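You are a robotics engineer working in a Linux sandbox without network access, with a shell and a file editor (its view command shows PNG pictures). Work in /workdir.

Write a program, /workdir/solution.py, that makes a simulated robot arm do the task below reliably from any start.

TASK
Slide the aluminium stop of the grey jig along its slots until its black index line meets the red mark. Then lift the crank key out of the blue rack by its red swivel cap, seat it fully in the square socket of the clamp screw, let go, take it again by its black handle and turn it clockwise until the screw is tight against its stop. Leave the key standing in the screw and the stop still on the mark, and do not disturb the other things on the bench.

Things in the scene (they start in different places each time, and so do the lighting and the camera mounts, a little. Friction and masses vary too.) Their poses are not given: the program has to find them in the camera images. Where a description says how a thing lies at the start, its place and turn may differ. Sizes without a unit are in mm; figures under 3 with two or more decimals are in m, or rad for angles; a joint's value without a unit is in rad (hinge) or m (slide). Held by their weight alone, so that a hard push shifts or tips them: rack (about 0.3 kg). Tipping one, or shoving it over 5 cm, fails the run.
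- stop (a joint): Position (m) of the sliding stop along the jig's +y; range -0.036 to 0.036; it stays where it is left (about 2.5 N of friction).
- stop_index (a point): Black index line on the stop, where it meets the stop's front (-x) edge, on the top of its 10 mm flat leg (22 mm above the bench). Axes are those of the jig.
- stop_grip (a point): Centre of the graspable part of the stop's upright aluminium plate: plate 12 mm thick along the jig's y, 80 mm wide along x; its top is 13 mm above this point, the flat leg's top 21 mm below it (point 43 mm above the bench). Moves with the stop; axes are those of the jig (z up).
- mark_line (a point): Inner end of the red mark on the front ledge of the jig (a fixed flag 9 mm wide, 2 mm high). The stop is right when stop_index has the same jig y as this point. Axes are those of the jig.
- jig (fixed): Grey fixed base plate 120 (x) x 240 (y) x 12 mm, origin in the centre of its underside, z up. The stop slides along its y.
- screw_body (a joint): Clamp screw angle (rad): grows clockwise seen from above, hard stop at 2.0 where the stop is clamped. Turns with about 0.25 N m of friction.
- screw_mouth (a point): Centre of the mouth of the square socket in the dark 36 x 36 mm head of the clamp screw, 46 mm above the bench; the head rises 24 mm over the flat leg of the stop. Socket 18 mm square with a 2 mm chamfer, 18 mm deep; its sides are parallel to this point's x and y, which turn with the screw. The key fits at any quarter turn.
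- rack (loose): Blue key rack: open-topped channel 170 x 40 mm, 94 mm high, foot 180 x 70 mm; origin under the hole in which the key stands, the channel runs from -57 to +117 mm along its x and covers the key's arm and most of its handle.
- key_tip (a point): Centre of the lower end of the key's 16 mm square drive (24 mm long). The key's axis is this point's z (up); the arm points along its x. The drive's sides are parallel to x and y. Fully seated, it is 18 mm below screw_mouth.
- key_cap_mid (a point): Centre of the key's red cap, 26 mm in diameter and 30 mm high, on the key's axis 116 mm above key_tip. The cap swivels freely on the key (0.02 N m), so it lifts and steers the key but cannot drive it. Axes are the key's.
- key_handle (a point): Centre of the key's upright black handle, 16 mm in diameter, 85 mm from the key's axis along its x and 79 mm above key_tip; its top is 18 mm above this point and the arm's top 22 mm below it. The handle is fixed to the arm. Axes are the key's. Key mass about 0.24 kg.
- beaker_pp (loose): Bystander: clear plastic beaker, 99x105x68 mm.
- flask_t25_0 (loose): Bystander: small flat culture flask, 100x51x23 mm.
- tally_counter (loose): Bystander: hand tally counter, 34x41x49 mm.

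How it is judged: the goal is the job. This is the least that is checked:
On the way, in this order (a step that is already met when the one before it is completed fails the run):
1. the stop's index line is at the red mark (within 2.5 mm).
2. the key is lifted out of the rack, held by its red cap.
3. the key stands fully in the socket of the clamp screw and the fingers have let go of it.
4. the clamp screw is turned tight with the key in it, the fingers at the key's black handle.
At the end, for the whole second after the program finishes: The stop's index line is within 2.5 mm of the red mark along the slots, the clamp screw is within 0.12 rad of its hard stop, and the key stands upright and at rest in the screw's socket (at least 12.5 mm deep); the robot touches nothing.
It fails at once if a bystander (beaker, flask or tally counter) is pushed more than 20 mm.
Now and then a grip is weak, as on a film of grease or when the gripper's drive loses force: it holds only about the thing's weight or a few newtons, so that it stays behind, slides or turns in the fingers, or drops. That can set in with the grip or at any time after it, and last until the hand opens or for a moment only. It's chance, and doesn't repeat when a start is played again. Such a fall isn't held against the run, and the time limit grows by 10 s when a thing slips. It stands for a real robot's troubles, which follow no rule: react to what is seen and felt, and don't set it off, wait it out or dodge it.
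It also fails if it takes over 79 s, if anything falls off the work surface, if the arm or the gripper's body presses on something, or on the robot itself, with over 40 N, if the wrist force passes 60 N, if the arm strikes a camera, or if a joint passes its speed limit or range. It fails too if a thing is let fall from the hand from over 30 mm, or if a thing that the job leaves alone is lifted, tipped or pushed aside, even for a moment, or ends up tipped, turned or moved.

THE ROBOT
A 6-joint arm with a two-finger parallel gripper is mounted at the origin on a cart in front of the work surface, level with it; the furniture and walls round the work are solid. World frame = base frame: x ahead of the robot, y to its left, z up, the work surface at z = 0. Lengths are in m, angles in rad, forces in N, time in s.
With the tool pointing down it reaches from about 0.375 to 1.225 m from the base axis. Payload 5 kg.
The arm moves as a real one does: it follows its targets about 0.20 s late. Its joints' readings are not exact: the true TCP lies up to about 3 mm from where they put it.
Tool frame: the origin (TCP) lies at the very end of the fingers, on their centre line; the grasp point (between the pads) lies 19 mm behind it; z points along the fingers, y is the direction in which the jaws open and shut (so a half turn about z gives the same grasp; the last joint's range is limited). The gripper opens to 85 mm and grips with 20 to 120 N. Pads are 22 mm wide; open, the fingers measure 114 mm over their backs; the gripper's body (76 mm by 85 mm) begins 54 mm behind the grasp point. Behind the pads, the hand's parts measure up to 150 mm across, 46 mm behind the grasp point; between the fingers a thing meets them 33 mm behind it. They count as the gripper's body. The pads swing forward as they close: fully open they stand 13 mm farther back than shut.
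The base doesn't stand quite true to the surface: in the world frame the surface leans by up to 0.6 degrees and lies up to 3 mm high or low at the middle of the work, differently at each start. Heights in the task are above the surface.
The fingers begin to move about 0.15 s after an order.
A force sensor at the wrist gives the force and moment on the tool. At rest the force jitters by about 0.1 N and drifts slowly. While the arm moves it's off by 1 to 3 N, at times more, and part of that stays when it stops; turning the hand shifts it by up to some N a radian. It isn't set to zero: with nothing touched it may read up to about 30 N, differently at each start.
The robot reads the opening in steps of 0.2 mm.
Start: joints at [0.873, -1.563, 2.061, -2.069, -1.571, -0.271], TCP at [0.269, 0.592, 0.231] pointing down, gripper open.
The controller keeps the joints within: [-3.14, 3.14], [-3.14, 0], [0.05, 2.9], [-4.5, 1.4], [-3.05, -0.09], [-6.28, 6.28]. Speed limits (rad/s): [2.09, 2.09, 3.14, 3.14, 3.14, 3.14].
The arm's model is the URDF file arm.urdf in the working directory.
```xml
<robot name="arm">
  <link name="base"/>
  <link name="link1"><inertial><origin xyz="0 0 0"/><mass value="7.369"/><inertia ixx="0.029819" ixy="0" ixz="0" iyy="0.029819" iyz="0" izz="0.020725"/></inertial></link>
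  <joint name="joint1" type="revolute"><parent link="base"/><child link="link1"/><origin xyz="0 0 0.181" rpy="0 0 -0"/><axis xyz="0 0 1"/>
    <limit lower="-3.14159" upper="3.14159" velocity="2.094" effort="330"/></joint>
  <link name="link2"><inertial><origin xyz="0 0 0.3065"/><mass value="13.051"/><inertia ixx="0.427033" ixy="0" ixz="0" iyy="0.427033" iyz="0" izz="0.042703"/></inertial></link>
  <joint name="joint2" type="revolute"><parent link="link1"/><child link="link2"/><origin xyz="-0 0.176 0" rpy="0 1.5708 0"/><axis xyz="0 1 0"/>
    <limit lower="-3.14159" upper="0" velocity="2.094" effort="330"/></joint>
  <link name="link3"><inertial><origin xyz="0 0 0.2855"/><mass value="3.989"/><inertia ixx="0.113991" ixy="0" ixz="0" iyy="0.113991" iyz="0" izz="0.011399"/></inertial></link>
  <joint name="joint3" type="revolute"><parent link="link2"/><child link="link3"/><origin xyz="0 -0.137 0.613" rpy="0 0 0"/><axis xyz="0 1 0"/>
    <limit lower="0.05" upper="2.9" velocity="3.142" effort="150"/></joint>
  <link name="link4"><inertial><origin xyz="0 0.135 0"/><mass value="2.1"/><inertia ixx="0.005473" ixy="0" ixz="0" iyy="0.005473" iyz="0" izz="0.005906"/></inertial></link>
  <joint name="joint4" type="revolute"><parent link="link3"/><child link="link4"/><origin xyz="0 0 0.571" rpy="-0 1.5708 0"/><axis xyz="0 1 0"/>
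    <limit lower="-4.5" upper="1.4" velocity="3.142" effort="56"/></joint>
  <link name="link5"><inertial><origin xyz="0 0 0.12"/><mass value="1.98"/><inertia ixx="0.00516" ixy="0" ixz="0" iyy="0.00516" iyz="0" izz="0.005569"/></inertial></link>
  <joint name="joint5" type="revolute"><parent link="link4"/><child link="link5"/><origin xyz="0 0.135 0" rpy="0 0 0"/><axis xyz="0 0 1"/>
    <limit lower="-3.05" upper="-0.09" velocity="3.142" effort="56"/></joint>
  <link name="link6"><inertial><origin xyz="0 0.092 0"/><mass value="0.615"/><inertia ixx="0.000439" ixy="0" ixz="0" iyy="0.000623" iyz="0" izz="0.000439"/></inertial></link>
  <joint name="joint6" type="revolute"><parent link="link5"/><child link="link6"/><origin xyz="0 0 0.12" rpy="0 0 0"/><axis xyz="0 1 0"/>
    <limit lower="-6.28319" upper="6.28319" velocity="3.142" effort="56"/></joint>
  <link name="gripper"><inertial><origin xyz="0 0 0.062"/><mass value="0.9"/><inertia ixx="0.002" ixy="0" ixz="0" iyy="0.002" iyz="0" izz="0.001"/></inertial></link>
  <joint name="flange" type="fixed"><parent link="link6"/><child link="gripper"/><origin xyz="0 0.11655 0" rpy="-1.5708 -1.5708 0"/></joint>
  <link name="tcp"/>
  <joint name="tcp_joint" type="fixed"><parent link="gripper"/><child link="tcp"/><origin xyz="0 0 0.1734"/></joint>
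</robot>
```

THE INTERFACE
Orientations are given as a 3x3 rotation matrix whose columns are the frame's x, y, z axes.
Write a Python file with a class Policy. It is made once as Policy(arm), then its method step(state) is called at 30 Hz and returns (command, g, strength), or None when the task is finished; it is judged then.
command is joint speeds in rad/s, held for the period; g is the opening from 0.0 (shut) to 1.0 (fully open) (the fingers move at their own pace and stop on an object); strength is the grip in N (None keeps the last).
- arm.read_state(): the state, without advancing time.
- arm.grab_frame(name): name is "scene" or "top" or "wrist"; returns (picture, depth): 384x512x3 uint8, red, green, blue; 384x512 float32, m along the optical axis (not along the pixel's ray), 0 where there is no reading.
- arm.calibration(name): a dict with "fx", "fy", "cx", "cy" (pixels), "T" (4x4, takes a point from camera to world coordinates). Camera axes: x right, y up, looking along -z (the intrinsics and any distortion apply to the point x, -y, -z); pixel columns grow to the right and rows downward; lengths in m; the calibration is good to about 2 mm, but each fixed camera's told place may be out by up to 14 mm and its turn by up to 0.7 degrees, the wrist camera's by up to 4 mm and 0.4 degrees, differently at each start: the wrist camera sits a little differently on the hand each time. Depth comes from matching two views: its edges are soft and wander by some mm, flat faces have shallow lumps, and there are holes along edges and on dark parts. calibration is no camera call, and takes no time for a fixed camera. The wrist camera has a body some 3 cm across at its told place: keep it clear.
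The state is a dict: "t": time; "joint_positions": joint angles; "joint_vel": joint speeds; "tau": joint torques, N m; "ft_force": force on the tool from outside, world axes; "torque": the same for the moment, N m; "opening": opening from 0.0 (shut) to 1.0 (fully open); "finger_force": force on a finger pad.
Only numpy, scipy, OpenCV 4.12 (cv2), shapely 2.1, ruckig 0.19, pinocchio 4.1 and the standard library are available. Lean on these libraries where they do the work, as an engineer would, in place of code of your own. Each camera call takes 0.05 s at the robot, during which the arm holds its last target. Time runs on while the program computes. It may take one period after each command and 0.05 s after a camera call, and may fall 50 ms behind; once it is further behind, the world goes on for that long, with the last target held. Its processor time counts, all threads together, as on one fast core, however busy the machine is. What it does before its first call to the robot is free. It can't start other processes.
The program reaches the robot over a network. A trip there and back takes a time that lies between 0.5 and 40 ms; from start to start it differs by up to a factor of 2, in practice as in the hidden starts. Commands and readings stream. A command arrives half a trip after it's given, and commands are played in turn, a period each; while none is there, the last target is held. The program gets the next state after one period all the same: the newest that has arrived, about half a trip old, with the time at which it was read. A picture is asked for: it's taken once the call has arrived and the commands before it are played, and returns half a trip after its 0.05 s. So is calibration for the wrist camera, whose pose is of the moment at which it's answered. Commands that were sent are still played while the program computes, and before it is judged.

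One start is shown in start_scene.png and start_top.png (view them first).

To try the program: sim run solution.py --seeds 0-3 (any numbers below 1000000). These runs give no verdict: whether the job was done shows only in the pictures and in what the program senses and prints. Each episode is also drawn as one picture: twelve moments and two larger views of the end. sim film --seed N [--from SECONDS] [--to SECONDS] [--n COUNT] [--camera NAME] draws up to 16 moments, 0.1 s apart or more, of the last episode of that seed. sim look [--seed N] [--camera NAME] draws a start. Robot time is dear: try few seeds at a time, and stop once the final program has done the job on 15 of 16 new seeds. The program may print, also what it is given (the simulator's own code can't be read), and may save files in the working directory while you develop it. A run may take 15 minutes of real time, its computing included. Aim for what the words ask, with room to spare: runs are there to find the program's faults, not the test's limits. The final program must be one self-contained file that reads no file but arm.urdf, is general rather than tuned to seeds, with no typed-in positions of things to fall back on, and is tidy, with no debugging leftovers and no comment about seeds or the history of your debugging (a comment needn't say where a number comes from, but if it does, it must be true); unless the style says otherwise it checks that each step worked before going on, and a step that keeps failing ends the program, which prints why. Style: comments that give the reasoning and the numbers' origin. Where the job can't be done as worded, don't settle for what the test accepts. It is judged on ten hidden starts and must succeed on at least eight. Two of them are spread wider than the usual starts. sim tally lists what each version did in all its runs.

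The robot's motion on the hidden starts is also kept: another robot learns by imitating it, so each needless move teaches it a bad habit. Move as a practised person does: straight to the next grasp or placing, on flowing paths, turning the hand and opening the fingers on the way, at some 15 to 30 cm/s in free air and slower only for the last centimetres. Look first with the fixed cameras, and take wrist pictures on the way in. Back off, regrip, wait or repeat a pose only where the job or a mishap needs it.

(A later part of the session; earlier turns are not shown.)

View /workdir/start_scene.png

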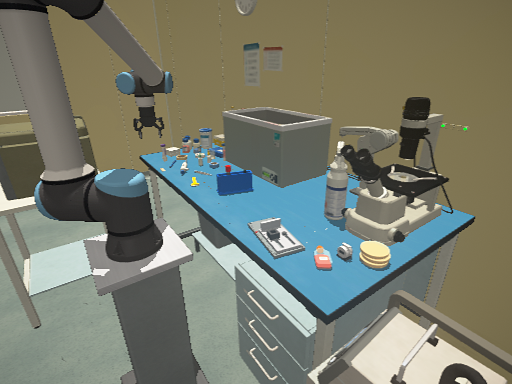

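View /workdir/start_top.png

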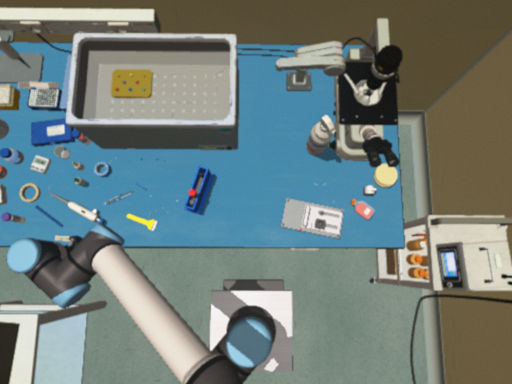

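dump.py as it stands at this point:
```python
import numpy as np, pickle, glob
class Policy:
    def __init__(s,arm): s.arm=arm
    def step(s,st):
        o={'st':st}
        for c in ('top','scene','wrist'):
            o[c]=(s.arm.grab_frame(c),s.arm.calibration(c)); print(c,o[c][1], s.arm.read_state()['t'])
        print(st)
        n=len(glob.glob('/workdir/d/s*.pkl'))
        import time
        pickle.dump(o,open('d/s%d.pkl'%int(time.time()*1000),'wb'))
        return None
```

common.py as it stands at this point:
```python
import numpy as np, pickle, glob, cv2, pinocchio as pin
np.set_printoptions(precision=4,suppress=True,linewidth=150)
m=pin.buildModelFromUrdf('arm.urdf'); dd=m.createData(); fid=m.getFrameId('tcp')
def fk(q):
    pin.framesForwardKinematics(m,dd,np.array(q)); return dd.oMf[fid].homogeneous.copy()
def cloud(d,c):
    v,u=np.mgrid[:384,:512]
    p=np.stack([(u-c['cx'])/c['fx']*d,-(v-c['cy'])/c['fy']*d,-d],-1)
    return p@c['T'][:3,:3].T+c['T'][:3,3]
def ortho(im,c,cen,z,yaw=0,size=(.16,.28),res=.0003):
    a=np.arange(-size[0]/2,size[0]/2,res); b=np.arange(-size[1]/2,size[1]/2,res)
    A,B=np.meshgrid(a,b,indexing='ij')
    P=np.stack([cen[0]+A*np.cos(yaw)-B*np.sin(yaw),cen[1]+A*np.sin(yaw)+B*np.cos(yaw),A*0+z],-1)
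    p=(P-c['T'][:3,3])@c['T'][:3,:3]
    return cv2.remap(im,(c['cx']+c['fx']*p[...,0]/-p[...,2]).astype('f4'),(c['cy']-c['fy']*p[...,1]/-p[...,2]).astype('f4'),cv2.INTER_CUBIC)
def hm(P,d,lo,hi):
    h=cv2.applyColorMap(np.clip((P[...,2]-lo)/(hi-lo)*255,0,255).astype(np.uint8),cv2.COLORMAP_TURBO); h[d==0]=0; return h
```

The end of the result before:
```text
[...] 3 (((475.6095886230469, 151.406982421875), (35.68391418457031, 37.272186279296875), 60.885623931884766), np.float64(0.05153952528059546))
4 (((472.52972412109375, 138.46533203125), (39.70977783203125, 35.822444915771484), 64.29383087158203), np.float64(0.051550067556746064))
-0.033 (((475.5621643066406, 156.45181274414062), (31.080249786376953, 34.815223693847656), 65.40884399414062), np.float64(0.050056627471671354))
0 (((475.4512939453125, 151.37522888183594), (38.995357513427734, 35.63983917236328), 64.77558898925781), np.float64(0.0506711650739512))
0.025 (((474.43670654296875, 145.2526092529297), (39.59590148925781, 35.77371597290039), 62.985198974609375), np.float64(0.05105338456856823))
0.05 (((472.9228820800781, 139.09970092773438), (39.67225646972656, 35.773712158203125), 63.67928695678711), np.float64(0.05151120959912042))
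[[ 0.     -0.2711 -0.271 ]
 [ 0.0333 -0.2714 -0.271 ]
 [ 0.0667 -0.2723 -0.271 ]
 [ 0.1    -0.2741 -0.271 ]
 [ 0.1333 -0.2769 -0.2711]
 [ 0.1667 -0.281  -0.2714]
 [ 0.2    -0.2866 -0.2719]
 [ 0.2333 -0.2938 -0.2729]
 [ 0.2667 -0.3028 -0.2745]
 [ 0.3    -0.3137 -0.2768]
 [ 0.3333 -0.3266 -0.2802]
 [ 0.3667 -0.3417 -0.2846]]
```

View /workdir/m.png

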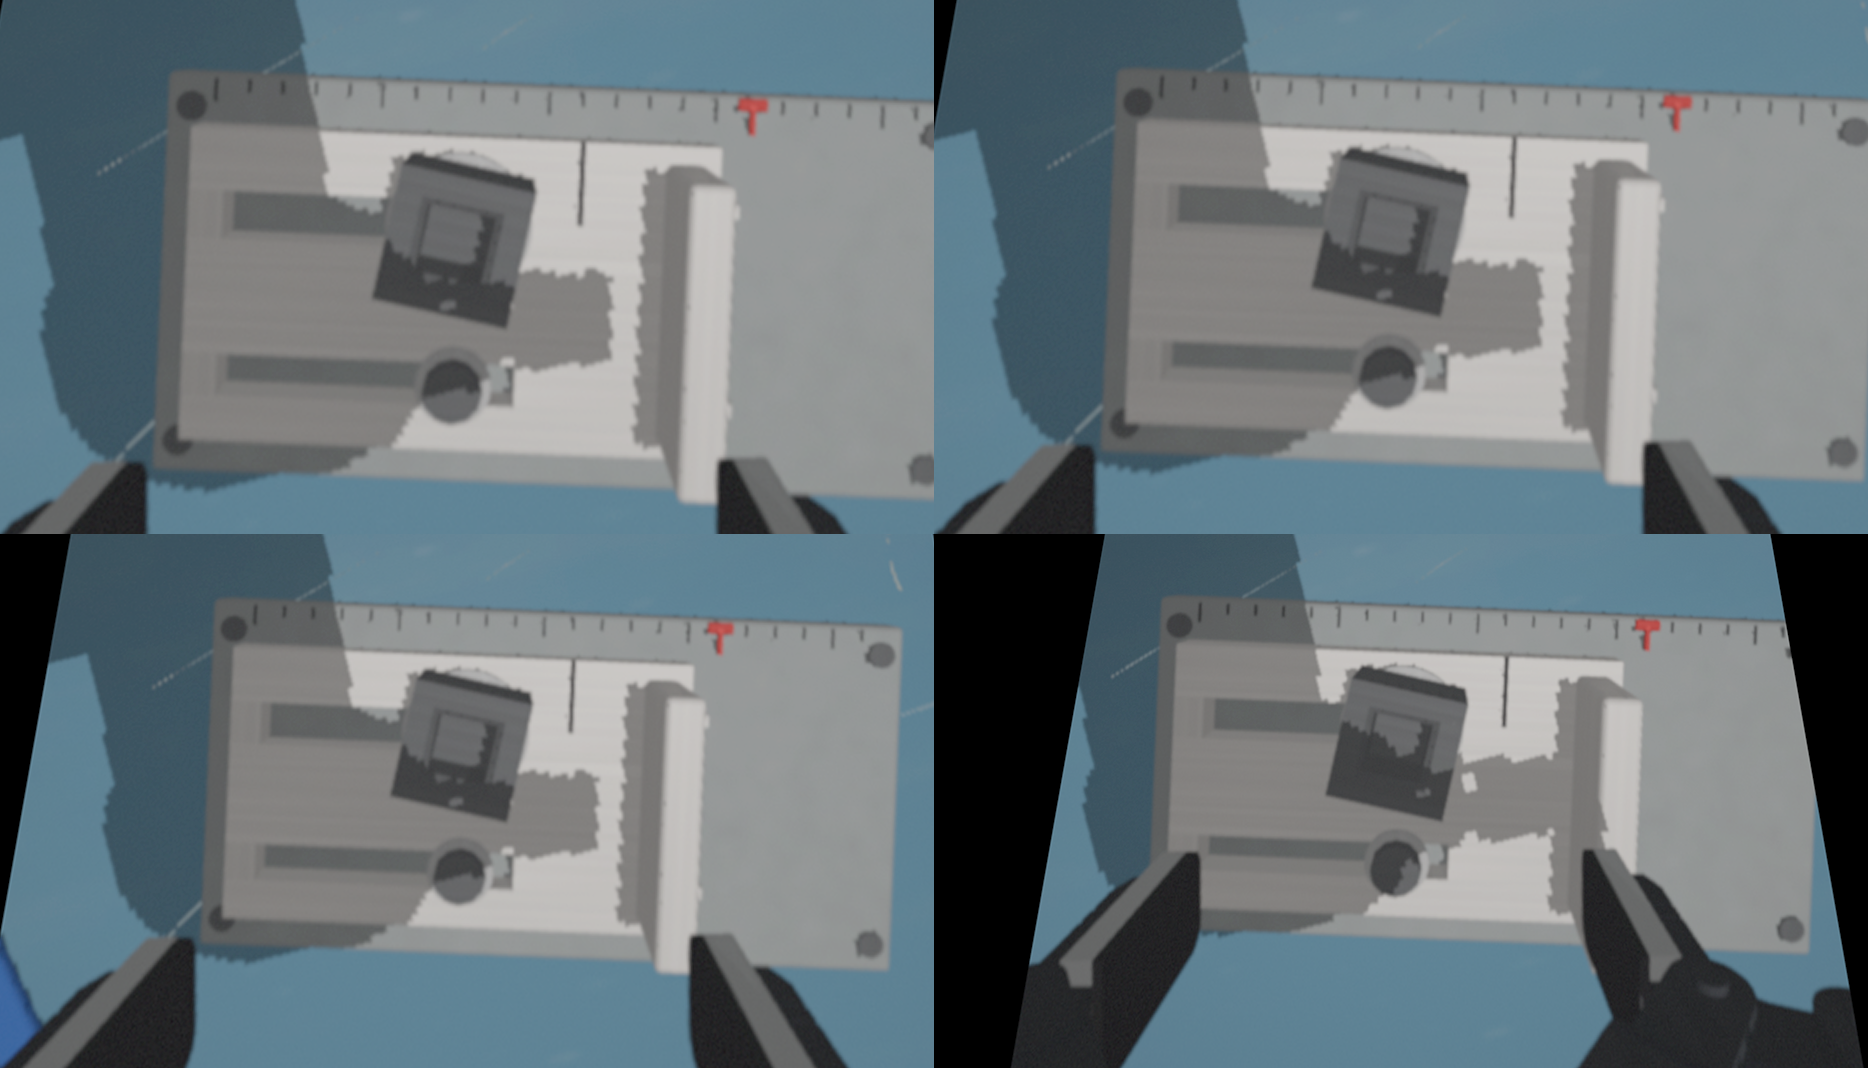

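```bash
cd /workdir; sed -i 's/; print(c,o.*$//; /print(st)/d' dump.py; sim run dump.py --seeds 2-9 | tail -1; python3 -c "
from common import *
I=[]
for f in sorted(glob.glob('d/s*.pkl')):
    o=pickle.load(open(f,'rb'))
    T=fk(o['st']['joint_positions']); (im,d),c=o['wrist']; X=np.linalg.inv(T)@c['T']
    P=cloud(d,dict(c,T=X))*1000; p=P[(d>0)&(d<.2)]
    p=p[p[:,2]>-65]
    can=np.zeros((300,1500,3),'u1')
    for k,(a,b) in enumerate(((1,0),(1,2),(0,2))):
        u=(p[:,a]*4+(300,900,1350)[k]).astype(int); v=(p[:,b]*4+(150,270,270)[k]).astype(int); ok=(u>=0)&(u<1500)&(v>=0)&(v<300)
        can[v[ok],u[ok]]=(255,255,255)
    I.append(can)
    out=[]
    for s in (-1,1):
        a=p[(abs(s*p[:,1]-42.5)<7)&(p[:,2]>-42)&(p[:,2]<-22)]
        inner=a[abs(a[:,0]+1)<5]; y=np.median(inner[:,1])
        b=p[(abs(s*(p[:,1]-y)-4)<2)&(p[:,2]>-42)&(p[:,2]<-22)&(p[:,0]>3)]; x=np.median(b[:,0])
        t=p[(abs(s*(p[:,1]-y)-3)<3)&(abs(p[:,0]-x)<3)]
        out+=[y,x,np.percentile(t[:,2],98)]
    print(np.round(out,1),X[:3,3])
cv2.imwrite('m.png',np.vstack(I[:4]))
"
```

View /workdir/m.png

```text
8 run
[-45.8   9.2 -18.8  39.9   9.6 -20.2] [ 0.0729  0.0126 -0.1425]
[-41.5   8.9 -20.6  43.7   9.3 -20.5] [ 0.0729  0.0126 -0.1425]
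[-42.5   8.4 -19.1  43.    8.2 -19.1] [ 0.0729  0.0126 -0.1425]
[-42.4  11.8 -21.4  42.5  11.9 -21.4] [ 0.0729  0.0126 -0.1425]
[-41.8  14.5 -19.   43.3  14.2 -18.1] [ 0.0729  0.0126 -0.1425]
[-42.5  11.9 -17.7  42.2  12.5 -17.4] [ 0.0729  0.0126 -0.1425]
[-41.7  11.2 -23.3  43.8  11.6 -22.5] [ 0.0729  0.0126 -0.1425]
[-44.1  10.8 -20.   41.7  11.3 -21.3] [ 0.0729  0.0126 -0.1425]
[-41.3  11.1 -20.6  44.   11.5 -21.1] [ 0.0729  0.0126 -0.1425]
[-44.3  10.4 -20.2  41.1  10.1 -20.6] [ 0.0729  0.0126 -0.1425]
```

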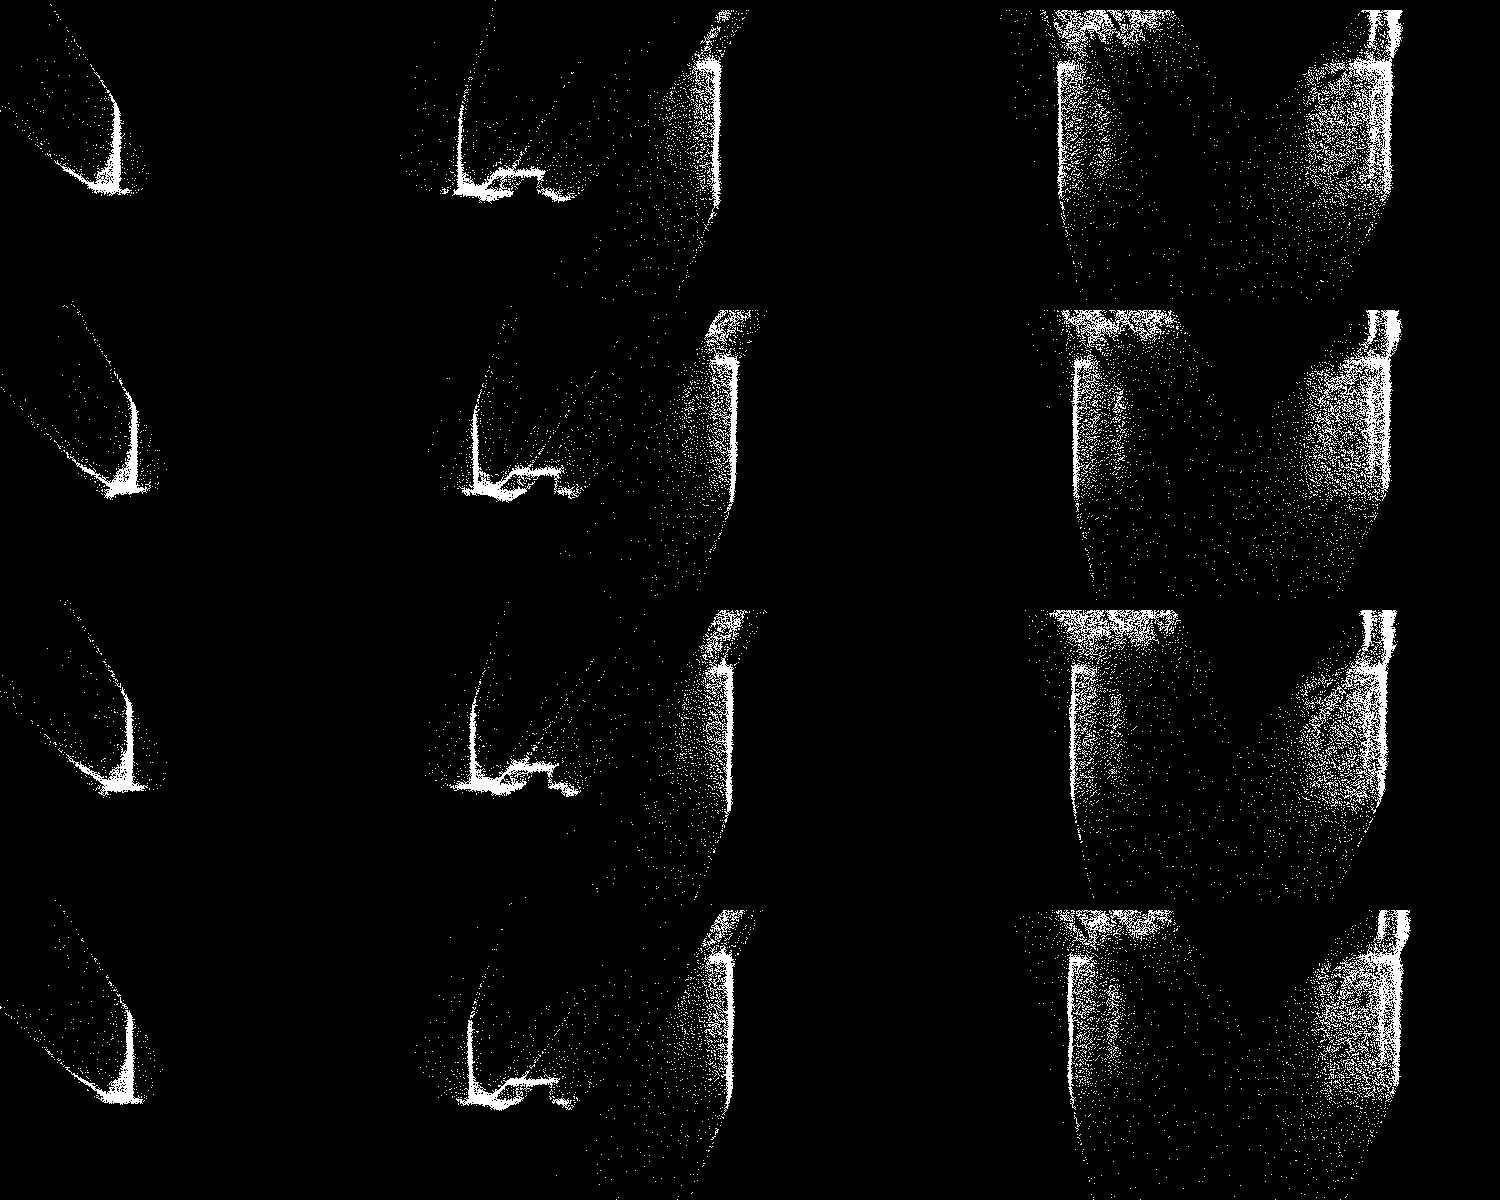

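```bash
cd /workdir; mkdir -p src; cat > src/a_head.py <<'E'
"""Set the jig's stop on its mark, then clamp it with the crank key.

The top camera gives coarse places (4 mm per pixel, up to 3 cm of mounting
error). Everything that needs millimetres is measured with the wrist camera on
the way in, and every contact is made under force feedback. The job is written
as a generator that yields one joint-speed command per control period.

Lengths are in m, angles in rad, forces in N. Sizes come from the task text
unless they are marked as measured.
"""
from collections import deque
from dataclasses import dataclass

import cv2
import numpy as np
import pinocchio as pin
from scipy.optimize import least_squares

cv2.setNumThreads(1)  # all threads count against the one time budget

DT = 1 / 30
UP = np.array([0.0, 0.0, 1.0])
QUARTER = np.pi / 2

# Gripper.
JAW_SPAN = 0.085
PAD_HALF_WIDTH = 0.011
PAD_MID = 0.019                       # grasp point, behind the TCP
PAD_REAR_OPEN = 2 * PAD_MID + 0.013   # open pads stand 13 mm farther back

# Jig; heights above the bench.
JIG_SIZE = (0.120, 0.240)
BASE_TOP, MARK_TOP, LEG_TOP, MOUTH_TOP, PLATE_TOP = 0.012, 0.014, 0.022, 0.046, 0.056
PLATE_THICKNESS = 0.012
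SOCKET_DEPTH = 0.018
SCREW_TRAVEL = 2.0

# Key; heights above its tip.
CAP_MID, CAP_TOP, CAP_RADIUS = 0.116, 0.131, 0.013
CRANK_RADIUS, HANDLE_RADIUS, HANDLE_TOP, ARM_TOP = 0.085, 0.008, 0.097, 0.057
RACK_TOP = 0.094


class Failure(Exception):
    """A step that could not be done; ends the program."""


# ---------------------------------------------------------------- geometry

def wrap(angle, period=2 * np.pi):
    """The equivalent of angle, modulo period, that lies nearest zero."""
    return (angle + period / 2) % period - period / 2


def heading(angle):
    return np.array([np.cos(angle), np.sin(angle), 0.0])


def rot_z(angle):
    return pin.exp3(angle * UP)


def yaw_of(rotation):
    return np.arctan2(rotation[1, 0], rotation[0, 0])


def frame(rotation, origin):
    pose = np.eye(4)
    pose[:3, :3], pose[:3, 3] = rotation, origin
    return pose


def apply(pose, points):
    return points @ pose[:3, :3].T + pose[:3, 3]


def local(pose, points):
    return (points - pose[:3, 3]) @ pose[:3, :3]


E
cat > src/b_vision.py <<'E'
# -------------------------------------------------------------- perception

class View:
    """A picture with its points in the world and their height over the bench."""

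    def __init__(self, picture, depth, lens, camera):
        self.picture, self.lens, self.camera = picture, lens, camera
        rows, cols = np.indices(depth.shape, dtype=np.float32)
        rays = np.dstack([(cols - lens["cx"]) / lens["fx"], (lens["cy"] - rows) / lens["fy"],
                          -np.ones_like(depth)]).astype(np.float32)
        self.rays = cv2.transform(rays, camera[:3, :3])
        # The median fills single missing pixels and leaves edges where they are.
        self.depth = cv2.medianBlur(depth, 3)
        self.valid = self.depth > 0
        self.points = self.rays * self.depth[..., None] + camera[:3, 3].astype(np.float32)
        # Ratios of the colour channels are the same in light and in shadow.
        red, green, blue = cv2.split(picture.astype(np.float32))
        self.red = (red > 1.6 * green) & (red > 1.6 * blue) & (red > 35)
        self.blue = (blue > 1.3 * red) & (blue > red + 10)
        self.rack_blue = self.blue & (blue > 1.5 * green)
        self.plane = self.height = None

    def level(self):
        """Fit the bench's plane to its blue pixels, so that lean and offset drop out."""
        seen = (self.valid & self.blue & ~self.rack_blue)[::5, ::5]
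        points = self.points[::5, ::5][seen].astype(float)
        points = points[np.abs(points[:, 2]) < 0.05]
        if len(points) < 100:
            raise Failure("the bench is not in view")
        design = np.c_[points[:, :2], np.ones(len(points))]
        error = points[:, 2] - np.median(points[:, 2])
        for _ in range(4):
            near = np.abs(error) < 4 * np.median(np.abs(error))
            self.plane = np.linalg.lstsq(design[near], points[near, 2], rcond=None)[0]
            error = points[:, 2] - design @ self.plane
        self.height = np.where(self.valid, self.points[..., 2] - self.bench(self.points), -1.0)
        return self

    def bench(self, points):
        """World z of the bench below the points."""
        return points[..., 0] * self.plane[0] + points[..., 1] * self.plane[1] + self.plane[2]

    def cast(self, mask, height):
        """Where the pixels' rays meet a known height: sharper than the depth's edges."""
        rays, eye = self.rays[mask].astype(float), self.camera[:3, 3]
        fall = rays[:, 2] - rays[:, :2] @ self.plane[:2]
        return eye + rays * ((self.bench(eye) + height - eye[2]) / fall)[:, None]

    def plan_view(self, image, origin, yaw, xs, ys, height):
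        """Resample an image on a grid at a known height; returns it and the grid's points."""
        grid = origin + xs[:, None, None] * heading(yaw) + ys[:, None] * heading(yaw + QUARTER)
        grid[..., 2] = self.bench(grid) + height
        x, y, z = local(self.camera, grid).astype(np.float32).transpose(2, 0, 1)
        cols = np.float32(self.lens["cx"] - self.lens["fx"] * x / z)
        rows = np.float32(self.lens["cy"] + self.lens["fy"] * y / z)
        return cv2.remap(image.astype(np.float32), cols, rows, cv2.INTER_LINEAR), grid

    def within(self, centre, radius):
        return np.hypot(self.points[..., 0] - centre[0], self.points[..., 1] - centre[1]) < radius


def blobs(mask, least):
    """The connected parts of a mask that have at least so many pixels, largest first."""
    _, labels, stats, _ = cv2.connectedComponentsWithStats(mask.astype(np.uint8))
    areas = stats[1:, cv2.CC_STAT_AREA]
    return (labels == 1 + i for i in np.argsort(-areas) if areas[i] >= least)


def camera_offset(view):
    """How far the wrist camera's points are off, from the open pads in a tool-frame view.

    The pads' inner faces give y, their sides x and their rear ends z.
    """
    points = view.points[view.valid & (view.depth < 0.2)]
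    x, y, z = points.T
    middle = np.abs(z + 0.033) < 0.010
    offsets = []
    for side in (-1, 1):
        out = side * y - JAW_SPAN / 2
        face = np.median(out[middle & (np.abs(out) < 0.007) & (np.abs(x) < 0.005)])
        pad = np.abs(out - face - 0.004) < 0.002
        edge = np.median(x[pad & middle & (x > 0.003)])
        rear = np.median(z[pad & (np.abs(x - edge + 0.0035) < 0.0015)
                           & (np.abs(z + PAD_REAR_OPEN) < 0.007)])
        offsets.append([edge - PAD_HALF_WIDTH, side * face, rear + PAD_REAR_OPEN])
    offset = np.mean(offsets, axis=0)
    # The told place is good to 4 mm, so a much larger answer is a misreading.
    return offset if np.all(np.abs(offset) < 0.007) else np.zeros(3)


def find_jig(top):
    """Centre and yaw of the low, grey 120 x 240 mm rectangle in the top picture."""
    cell = 0.005
    low_grey = ~top.blue & (top.height > -0.012) & (top.height < 0.07)
    reach_x, reach_y = np.arange(0.2, 1.1, cell), np.arange(-0.8, 0.8, cell)
    plan, grid = top.plan_view(low_grey, np.zeros(3), 0.0, reach_x, reach_y, BASE_TOP)
    x, y = (np.indices((65, 65)) - 32) * cell
    best = (0.0, None, None)
    # The rectangle cannot tell front from back; the mark settles that later.
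    for yaw in np.radians(np.arange(-90, 90, 7.5)):
        outside = np.maximum(np.abs(x * np.cos(yaw) + y * np.sin(yaw)) - JIG_SIZE[0] / 2,
                             np.abs(y * np.cos(yaw) - x * np.sin(yaw)) - JIG_SIZE[1] / 2)
        inner, border = outside < 0, (outside >= 0) & (outside < 0.02)
        score = cv2.filter2D(plan, -1, np.float32(inner / inner.sum() - border / border.sum()))
        peak = np.unravel_index(score.argmax(), score.shape)
        if score[peak] > best[0]:
            best = (score[peak], grid[peak], yaw)
    if best[0] < 0.55:  # a perfect match scores 1
        raise Failure("the jig is not in the top picture")
    return best[1], best[2]


def find_racked_key(top):
    """Rough pose of the key: a red spot at the cap's height with the blue rack round it."""
    best = (20, None)
    for spot in blobs(top.red & (np.abs(top.height - CAP_TOP) < 0.05), 6):
        cap = top.cast(spot, CAP_TOP).mean(axis=0)
        rack = top.rack_blue & (top.height > RACK_TOP / 2) & top.within(cap, 0.14)
        if rack.sum() > best[0]:
            rim = top.cast(rack, RACK_TOP)[:, :2]
            along = np.linalg.eigh(np.cov(rim.T))[1][:, 1]
            along *= np.sign(along @ (rim.mean(axis=0) - cap[:2]))  # longer on the handle's side
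            best = (rack.sum(), frame(rot_z(np.arctan2(along[1], along[0])), [*cap[:2], 0.0]))
    if best[1] is None:
        raise Failure("the key and its rack are not in the top picture")
    return best[1]


def measure_jig(view, rough):
    """Centre and yaw of the jig from its outline, with the red mark on its -x side."""
    near = view.within(rough, 0.18) & (view.height > BASE_TOP / 2) & (view.height < 0.07)
    jig = next(blobs(near & ~view.blue, 5000), None)
    if jig is None:
        return None
    outline = view.cast(jig & (view.height < BASE_TOP + 0.004), BASE_TOP)
    centre, size, turn = cv2.minAreaRect(np.float32(outline[:, :2]))
    yaw = np.radians(turn) + (QUARTER if size[0] > size[1] else 0.0)
    mark = next(blobs(jig & view.red, 15), None)
    if mark is None or np.abs(np.sort(size) - JIG_SIZE).max() > 0.03:
        return None
    centre = np.array([*centre, view.bench(np.array(centre))])
    if (view.cast(mark, MARK_TOP).mean(axis=0) - centre) @ heading(yaw) > 0:
        yaw += np.pi
    return centre, wrap(yaw)


def measure_stop(view, centre, yaw):
    """Centre of the plate's top, and how far the index must go along +y to meet the mark."""
    across, along = heading(yaw), heading(yaw + QUARTER)
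    offset = view.points - centre.astype(np.float32)
    x, y = offset @ across.astype(np.float32), offset @ along.astype(np.float32)
    on_jig = (np.abs(x) < JIG_SIZE[0] / 2 + 0.01) & (np.abs(y) < JIG_SIZE[1] / 2 + 0.02)
    mark = next(blobs(on_jig & view.red & (np.abs(view.height - MARK_TOP) < 0.006), 15), None)
    plate = next(blobs(on_jig & (np.abs(view.height - PLATE_TOP) < 0.003), 150), None)
    if mark is None or plate is None:
        return None
    mark = view.cast(mark, MARK_TOP).mean(axis=0) - centre
    plate_y = np.median((view.cast(plate, PLATE_TOP) - centre) @ along)
    # Measured: the line runs from 10 to 35 mm behind the mark, 33 mm beside the plate.
    xs = mark @ across + np.arange(0.013, 0.030, 0.001)
    ys = plate_y + np.arange(-0.048, -0.015, 0.0002)
    strip, _ = view.plan_view(view.picture[..., 1], centre, yaw, xs, ys, LEG_TOP)
    # A 5 mm closing wipes out the thin line but keeps the edges of shadows.
    ground = cv2.morphologyEx(strip, cv2.MORPH_CLOSE, np.ones((1, 25), np.uint8))
    darkness = np.median(1 - (strip + 1) / (ground + 1), axis=0)
    if darkness.max() < 0.2:
        return None
    line = (darkness > darkness.max() / 2) & (np.abs(ys - ys[darkness.argmax()]) < 0.002)
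    index_y = np.average(ys[line], weights=darkness[line])
    return centre + plate_y * along + PLATE_TOP * UP, mark @ along - index_y


def measure_socket(view, centre, radius):
    """Mouth and yaw (modulo a quarter turn) of the socket, from the square ring round it."""
    level = np.abs(view.height - MOUTH_TOP) < 0.004
    # The opening removes the thin band in which the stop's plate passes this height.
    solid = cv2.morphologyEx(np.uint8(level & view.within(centre, radius)), cv2.MORPH_OPEN,
                             np.ones((5, 5), np.uint8))
    head = next(blobs(solid, 300), None)
    if head is None:
        return None
    span = np.arange(-0.03, 0.0301, 0.0005)
    ring, grid = view.plan_view(head, view.points[head].mean(axis=0), 0.0, span, span, MOUTH_TOP)
    if not 0.8 < ring.sum() * 0.0005 ** 2 / (0.036 ** 2 - 0.022 ** 2) < 1.4:
        return None  # partly hidden, or merged with something else
    # The centroid of the filled outline is not biased by the socket's far wall.
    hull = cv2.convexHull(cv2.findNonZero(np.uint8(ring > 0.5)))
    filled = cv2.fillConvexPoly(np.zeros(ring.shape, np.uint8), hull, 1) > 0
    mouth = grid[filled].mean(axis=0)
    # A square's fourth moment points along its diagonals.
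    spokes = (grid - mouth)[..., :2] @ [1, 1j]
    return mouth, np.angle(-np.sum(ring * spokes ** 4)) / 4


E
cat > tv.py <<'E'
from common import *
import time
exec(open('src/a_head.py').read()+open('src/b_vision.py').read())
for f in sorted(glob.glob('d/s*.pkl')):
    o=pickle.load(open(f,'rb'))
    T=fk(o['st']['joint_positions']); (im,d),c=o['wrist']; X=np.linalg.inv(T)@c['T']
    t=time.time(); off=camera_offset(View(im,d,c,X)); t1=time.time()
    (im,d),c=o['top']; v=View(im,d,c,c['T']).level(); t2=time.time(); j=find_jig(v); t3=time.time(); k=find_racked_key(v)
    print(off*1000,j[0],round(j[1],2),k[:2,3],round(yaw_of(k),2),np.diff([t,t1,t2,t3,time.time()]))
log,pics=pickle.load(open('d/p0.pkl','rb'))
for (im,d),c,st,_ in pics[:5]:
    t=time.time(); v=View(im,d,c,c['T']).level(); j=measure_jig(v,np.array([.49,.17])) or j
    print(j,measure_stop(v,*j),measure_socket(v,j[0],.1),time.time()-t)
E
python3 tv.py
```

```text
[-1.5391 -2.9687 -0.2965] [ 0.54   -0.095   0.0076] 0.26 [0.505  0.1054] -0.1 [0.0102 0.0082 0.0989 0.008 ]
[-1.871   1.1148 -1.1639] [0.505  0.175  0.0216] -0.26 [ 0.5321 -0.0619] 0.12 [0.0082 0.0071 0.092  0.0073]
[-2.6912  0.2906  0.7857] [0.545 0.25  0.025] -0.26 [ 0.5656 -0.1858] -0.37 [0.0045 0.0056 0.0927 0.0054]
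[ 0.8766  0.0702 -1.8811] [ 0.545  -0.26    0.0116] 0.13 [0.5323 0.0925] -0.22 [0.004  0.0047 0.0949 0.0077]
[3.3718 0.7759 1.4455] [ 0.56   -0.25    0.0105] -0.13 [0.496  0.2521] -0.34 [0.0041 0.0046 0.0951 0.0057]
[ 1.2079 -0.1252  2.6744] [ 0.6     0.1    -0.0022] -0.26 [ 0.5018 -0.2443] -0.36 [0.0063 0.0067 0.0967 0.0058]
[ 0.4275  1.0284 -2.9636] [0.62   0.125  0.0204] -0.13 [ 0.5473 -0.0632] -0.18 [0.005  0.0062 0.0964 0.0057]
[ 0.0835 -1.1965 -0.6476] [ 0.59   -0.24    0.0105] -0.13 [0.4622 0.1564] 0.35 [0.0041 0.005  0.0948 0.0058]
[ 0.2652  1.4074 -1.2202] [ 0.45   -0.215   0.0156] 0.13 [0.4542 0.0732] 0.28 [0.006  0.0066 0.0948 0.0074]
[-0.8027 -1.6178 -0.6782] [0.635  0.095  0.0128] 0.13 [ 0.5251 -0.138 ] -0.11 [0.0044 0.0049 0.0941 0.006 ]
(array([0.5022, 0.1746, 0.0057]), np.float64(-0.29257514367221304)) (array([0.5119, 0.2069, 0.0617]), np.float64(0.050833658322678485)) (array([0.4752, 0.152 , 0.0517]), np.float64(-0.49236274023299975)) 0.025360584259033203
(array([0.5039, 0.1747, 0.0055]), np.float64(-0.29183664910193485)) (array([0.5135, 0.2067, 0.0615]), np.float64(0.05087184286580501)) (array([0.4743, 0.1524, 0.0515]), np.float64(-0.4585017425716852)) 0.020618677139282227
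(array([0.5018, 0.1757, 0.0052]), np.float64(-0.2911428956379698)) (array([0.5115, 0.2081, 0.0612]), np.float64(0.05073736409021918)) (array([0.4745, 0.1527, 0.0513]), np.float64(-0.4953796537406691)) 0.021610736846923828
(array([0.5024, 0.1744, 0.0058]), np.float64(-0.2922612901377484)) (array([0.5122, 0.2069, 0.0618]), np.float64(0.050860069553664705)) (array([0.4748, 0.1518, 0.0518]), np.float64(-0.49254594525157647)) 0.020098447799682617
(array([0.4984, 0.1607, 0.006 ]), np.float64(-0.26572968093588756)) (array([0.5073, 0.1934, 0.062 ]), np.float64(0.05039082072619431)) (array([0.4714, 0.1372, 0.052 ]), np.float64(-0.4378802249564395)) 0.0196683406829834
```

```bash
cd /workdir; cat > src/d_hand.py <<'E'
# ------------------------------------------------------------------ motion

def smooth(phase):
    """Minimum-jerk progress; its peak rate is 1.875 times the mean."""
    phase = min(max(phase, 0.0), 1.0)
    return phase ** 3 * (10 - 15 * phase + 6 * phase ** 2)


def tool_rotation(pose):
    """A pose is x, y, z, the yaw of the camera's side and two tilts from straight down."""
    return rot_z(pose[3]) @ pin.exp3(np.array([*pose[4:], 0.0])) @ np.diag([1.0, -1.0, -1.0])


@dataclass
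class Stroke:
    """One smooth change of pose. Strokes overlap and add up, which rounds the corners."""
    change: np.ndarray
    duration: float
    age: float = 0.0


class Hand:
    """The arm's Cartesian target, the gripper, and the sensors on the hand."""

    SPEED, TURN_RATE = 0.24, 1.1      # mean rates of a stroke in free air
    JOINT_SHARE = 0.85                # of the joints' speed limits

    def __init__(self, arm):
        self.arm = arm
        self.model = pin.buildModelFromUrdf("arm.urdf")
        self.data = self.model.createData()
        self.tool = self.model.getFrameId("tcp")
        self.states = deque(maxlen=8)
        self.strokes = []
        self.opening, self.strength = 1.0, 20.0
        self.joints = self.pose = self.goal = self.lens = self.mount = None

    def start(self):
        """Take over from where the arm stands, and calibrate the wrist camera on the pads."""
        self.joints = self.state["joint_positions"].copy()
        self.pose = np.r_[self.tcp[:3, 3], yaw_of(self.tcp), 0.0, 0.0]
        self.goal = self.pose.copy()
        self.lens = self.arm.calibration("wrist")
        self.mount = np.linalg.inv(self.tcp) @ self.lens["T"]
        self.mount[:3, 3] -= camera_offset(View(*self.arm.grab_frame("wrist"), self.lens, self.mount))

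    # Sensing.

    @property
    def state(self):
        return self.states[-1]

    @property
    def tcp(self):
        return self.forward(self.state["joint_positions"])

    @property
    def gap(self):
        return self.state["opening"] * JAW_SPAN

    def wrench(self, samples=1):
        """Force and moment, not zeroed, as a mean of the newest samples."""
        return np.mean([np.r_[s["ft_force"], s["torque"]] for s in list(self.states)[-samples:]], axis=0)

    def forward(self, joints):
        pin.framesForwardKinematics(self.model, self.data, joints)
        return self.data.oMf[self.tool].homogeneous

    def look(self):
        """A wrist picture and the tool's pose at its exposure, 0.05 s before the call ends."""
        before = self.arm.read_state()
        picture, depth = self.arm.grab_frame("wrist")
        after = self.arm.read_state()
        span = max(after["t"] - before["t"], 0.05)
        share = 1 - 0.05 / span
        tcp = self.forward((1 - share) * before["joint_positions"] + share * after["joint_positions"])
        return View(picture, depth, self.lens, tcp @ self.mount).level(), tcp

    def look_fixed(self, name):
        lens = self.arm.calibration(name)
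        return View(*self.arm.grab_frame(name), lens, lens["T"]).level()

    # Moving.

    def aim(self, xy=None, z=None, yaw=None, tilt=None, speed=SPEED, duration=None):
        """Start a stroke that changes the named parts of the goal; returns its duration."""
        goal = self.goal.copy()
        for part, value in ((slice(0, 2), xy), (2, z), (3, yaw), (slice(4, 6), tilt)):
            if value is not None:
                goal[part] = value
        change, self.goal = goal - self.goal, goal
        if duration is None:
            # The added time keeps short strokes from being abrupt.
            duration = 0.25 + max(np.linalg.norm(change[:3]) / speed,
                                  np.linalg.norm(change[3:]) / self.TURN_RATE)
        self.strokes.append(Stroke(change, duration))
        return duration

    def nudge(self, shift, turn=0.0):
        """Add a step to the target within the next period: for force feedback."""
        change = np.r_[shift, turn, 0.0, 0.0]
        self.pose, self.goal = self.pose + change, self.goal + change

    def halt(self):
        """Drop the strokes under way and stay at the present target."""
        self.strokes, self.goal = [], self.pose.copy()

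    def tick(self):
        """Advance the target by one period and send the joint speeds that reach it."""
        for stroke in self.strokes:
            done = smooth(stroke.age / stroke.duration)
            stroke.age += DT
            self.pose = self.pose + stroke.change * (smooth(stroke.age / stroke.duration) - done)
        self.strokes = [s for s in self.strokes if s.age < s.duration]
        joints, rotation = self.joints.copy(), tool_rotation(self.pose)
        for _ in range(2):  # Newton steps; the last solution is only millimetres away
            tcp = self.forward(joints)
            jacobian = pin.computeFrameJacobian(self.model, self.data, joints, self.tool,
                                                pin.LOCAL_WORLD_ALIGNED)
            error = np.r_[self.pose[:3] - tcp[:3, 3], pin.log3(rotation @ tcp[:3, :3].T)]
            joints += np.linalg.solve(jacobian, error)
        if np.any(joints < self.model.lowerPositionLimit) or np.any(joints > self.model.upperPositionLimit):
            raise Failure("the move would take a joint out of its range")
        speeds = (joints - self.joints) / DT
        speeds /= max(1.0, np.max(np.abs(speeds) / (self.JOINT_SHARE * self.model.velocityLimit)))
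        self.joints += speeds * DT
        yield speeds, self.opening, self.strength

    def run(self, seconds):
        for _ in range(round(seconds / DT)):
            yield from self.tick()

    def settle(self, tolerance=0.001):
        """Run until the arm, which follows 0.2 s late, has all but reached the goal."""
        while self.strokes:
            yield from self.tick()
        for _ in range(20):
            if np.linalg.norm(self.tcp[:3, 3] - self.goal[:3]) < tolerance:
                return
            yield from self.tick()

    def open(self, gap):
        self.opening = min(gap / JAW_SPAN, 1.0)

    def close(self, strength):
        """Shut the fingers until they stand still; returns the gap between them."""
        self.opening, self.strength = 0.0, strength
        yield from self.run(0.3)  # they begin to move after 0.15 s
        for _ in range(30):
            if abs(self.states[-3]["opening"] - self.state["opening"]) < 0.004:
                break
            yield from self.tick()
        return self.gap


E
cat > src/probe_policy.py <<'E'
class Policy:
    def __init__(self, arm):
        self.hand=Hand(arm); self.job=self.work()
    def step(self,state):
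        self.hand.states.append(state)
        try: return next(self.job)
        except StopIteration: return None
        except Failure as e: print(e); return None
    def work(self):
        h=self.hand; h.start()
        top=h.look_fixed('top'); c,yaw=find_jig(top); key=find_racked_key(top)
        T=h.aim(xy=(c+.05*heading(yaw+QUARTER))[:2],yaw=yaw+np.pi); h.open(.045)
        yield from h.run(.65*T)
        h.aim(z=.13,duration=.35*T+.3)
        yield from h.run(.35*T+.1)
        v,_=h.look(); c,yaw=measure_jig(v,c); p,gap=measure_stop(v,c,yaw); print(c,yaw,p,gap,measure_socket(v,c,.1))
        h.aim(xy=p[:2],yaw=yaw+np.pi,duration=.5); h.aim(z=p[2]-.026,duration=1.)
        yield from h.settle()
        print('gap',(yield from h.close(20)))
        v,_=h.look(); print(measure_stop(v,c,yaw),h.tcp[:3,3],measure_socket(v,c,.1))
        h.aim(xy=h.goal[:2]+gap*heading(yaw+QUARTER)[:2],speed=.06)
        yield from h.settle(.0003)
        v,_=h.look(); print(measure_stop(v,c,yaw),h.tcp[:3,3],measure_socket(v,c,.1))
        mouth,sy=measure_socket(v,c,.1)
        h.open(.05); yield from h.run(.3)
        h.aim(z=.2); yield from h.run(.5)
        v,_=h.look(); print(measure_stop(v,c,yaw),h.tcp[:3,3],measure_socket(v,c,.1))
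        h.aim(xy=key[:2,3],yaw=yaw_of(key)+QUARTER); yield from h.settle()
        v,_=h.look(); m=v.red&(v.height>.134); cap=v.points[m].mean(0); print(cap)
        h.aim(xy=cap[:2],yaw=.2+QUARTER,duration=.4); h.aim(z=cap[2]-.031,duration=1.)
        yield from h.settle(); h.look()
        print('gap',(yield from h.close(60))); h.look()
        h.aim(z=h.goal[2]+.115); yield from h.settle(); h.look()
        h.aim(xy=mouth[:2],yaw=sy+QUARTER); yield from h.settle(); h.look(); h.look_fixed('scene')
        h.aim(z=mouth[2]+.1+.015); yield from h.settle(.0002); h.look()
        f0=h.wrench(3)
        for i in range(150):
            h.nudge([0,0,-.01*DT]); yield from h.tick()
            if h.wrench()[2]-f0[2]>6: break
        yield from h.run(.6); h.look()
        h.open(.05); yield from h.run(.8); h.look()
        h.aim(z=h.goal[2]+.06); yield from h.settle(); h.look()
        h.aim(xy=(mouth+.085*heading(sy))[:2],yaw=sy+np.pi); yield from h.settle(); h.look(); h.look_fixed('scene')
E
cat > src/z_log.py <<'E'

import pickle as _pk, time as _tm, traceback as _tb
_L={'log':[],'views':[]}
_vi=View.__init__
def _init(s,p,d,l,c):
    _vi(s,p,d,l,c); _L['views'].append((p,d,dict(l,T=c.copy()),_L['log'][-1][0]['t'] if _L['log'] else 0))
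View.__init__=_init
_P=Policy
class Policy(_P):
    def step(s,st):
        try: r=_P.step(s,st)
        except Exception: print(_tb.format_exc()); r=None
        h=s.hand; _L['log'].append((st,h.pose.copy(),h.tcp.copy(),h.opening)); _L['mount']=h.mount
        if r is None:
            n='d/r%d.pkl'%(int(_tm.time()*1000)%10**8); print(n); _pk.dump(_L,open(n,'wb'))
        return r
E
cat src/a_head.py src/b_vision.py src/d_hand.py src/probe_policy.py src/z_log.py > probe2.py; sim run probe2.py --seeds 0
```

```text
seed 0: ran (6.97 s, 0.06 s of it while the program computed)
  peaks (forces smoothed over 0.04 s; joint_speed as a share of its limit): {'wrist_N': 18.6, 'joint_speed': 0.7}
  printed:
    [0.50011188 0.17518781 0.00475254] -0.2931071100999567 [0.51025074 0.20878249 0.06075254] 0.050991392714936405 (array([0.47307487, 0.15283342, 0.05076525]), np.float64(-0.4564307622267795))
    gap 0.01152576112412178
    (array([0.51024257, 0.20875539, 0.06075254]), np.float64(0.05116325572113065)) [0.51027401 0.20881757 0.03483087] (array([0.47422844, 0.15748805, 0.0502076 ]), np.float64(-0.43092690878047185))
    (array([0.5249456 , 0.25747326, 0.06075254]), np.float64(0.0007624425891737813)) [0.52475149 0.25760226 0.03493755] None
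    Traceback (most recent call last):
      File "/workdir/probe2.py", line 483, in step
        try: r=_P.step(s,st)
               ~~~~~~~^^^^^^
      File "/workdir/probe2.py", line 435, in step
        try: return next(self.job)
                    ~~~~^^^^^^^^^^
      File "/workdir/probe2.py", line 453, in work
        mouth,sy=measure_socket(v,c,.1)
        ^^^^^^^^
    TypeError: cannot unpack non-iterable NoneType object
    
    d/r25860895.pkl
seed 0 drawn, picture: /workdir/pics/film_12_0.png
1 run
```

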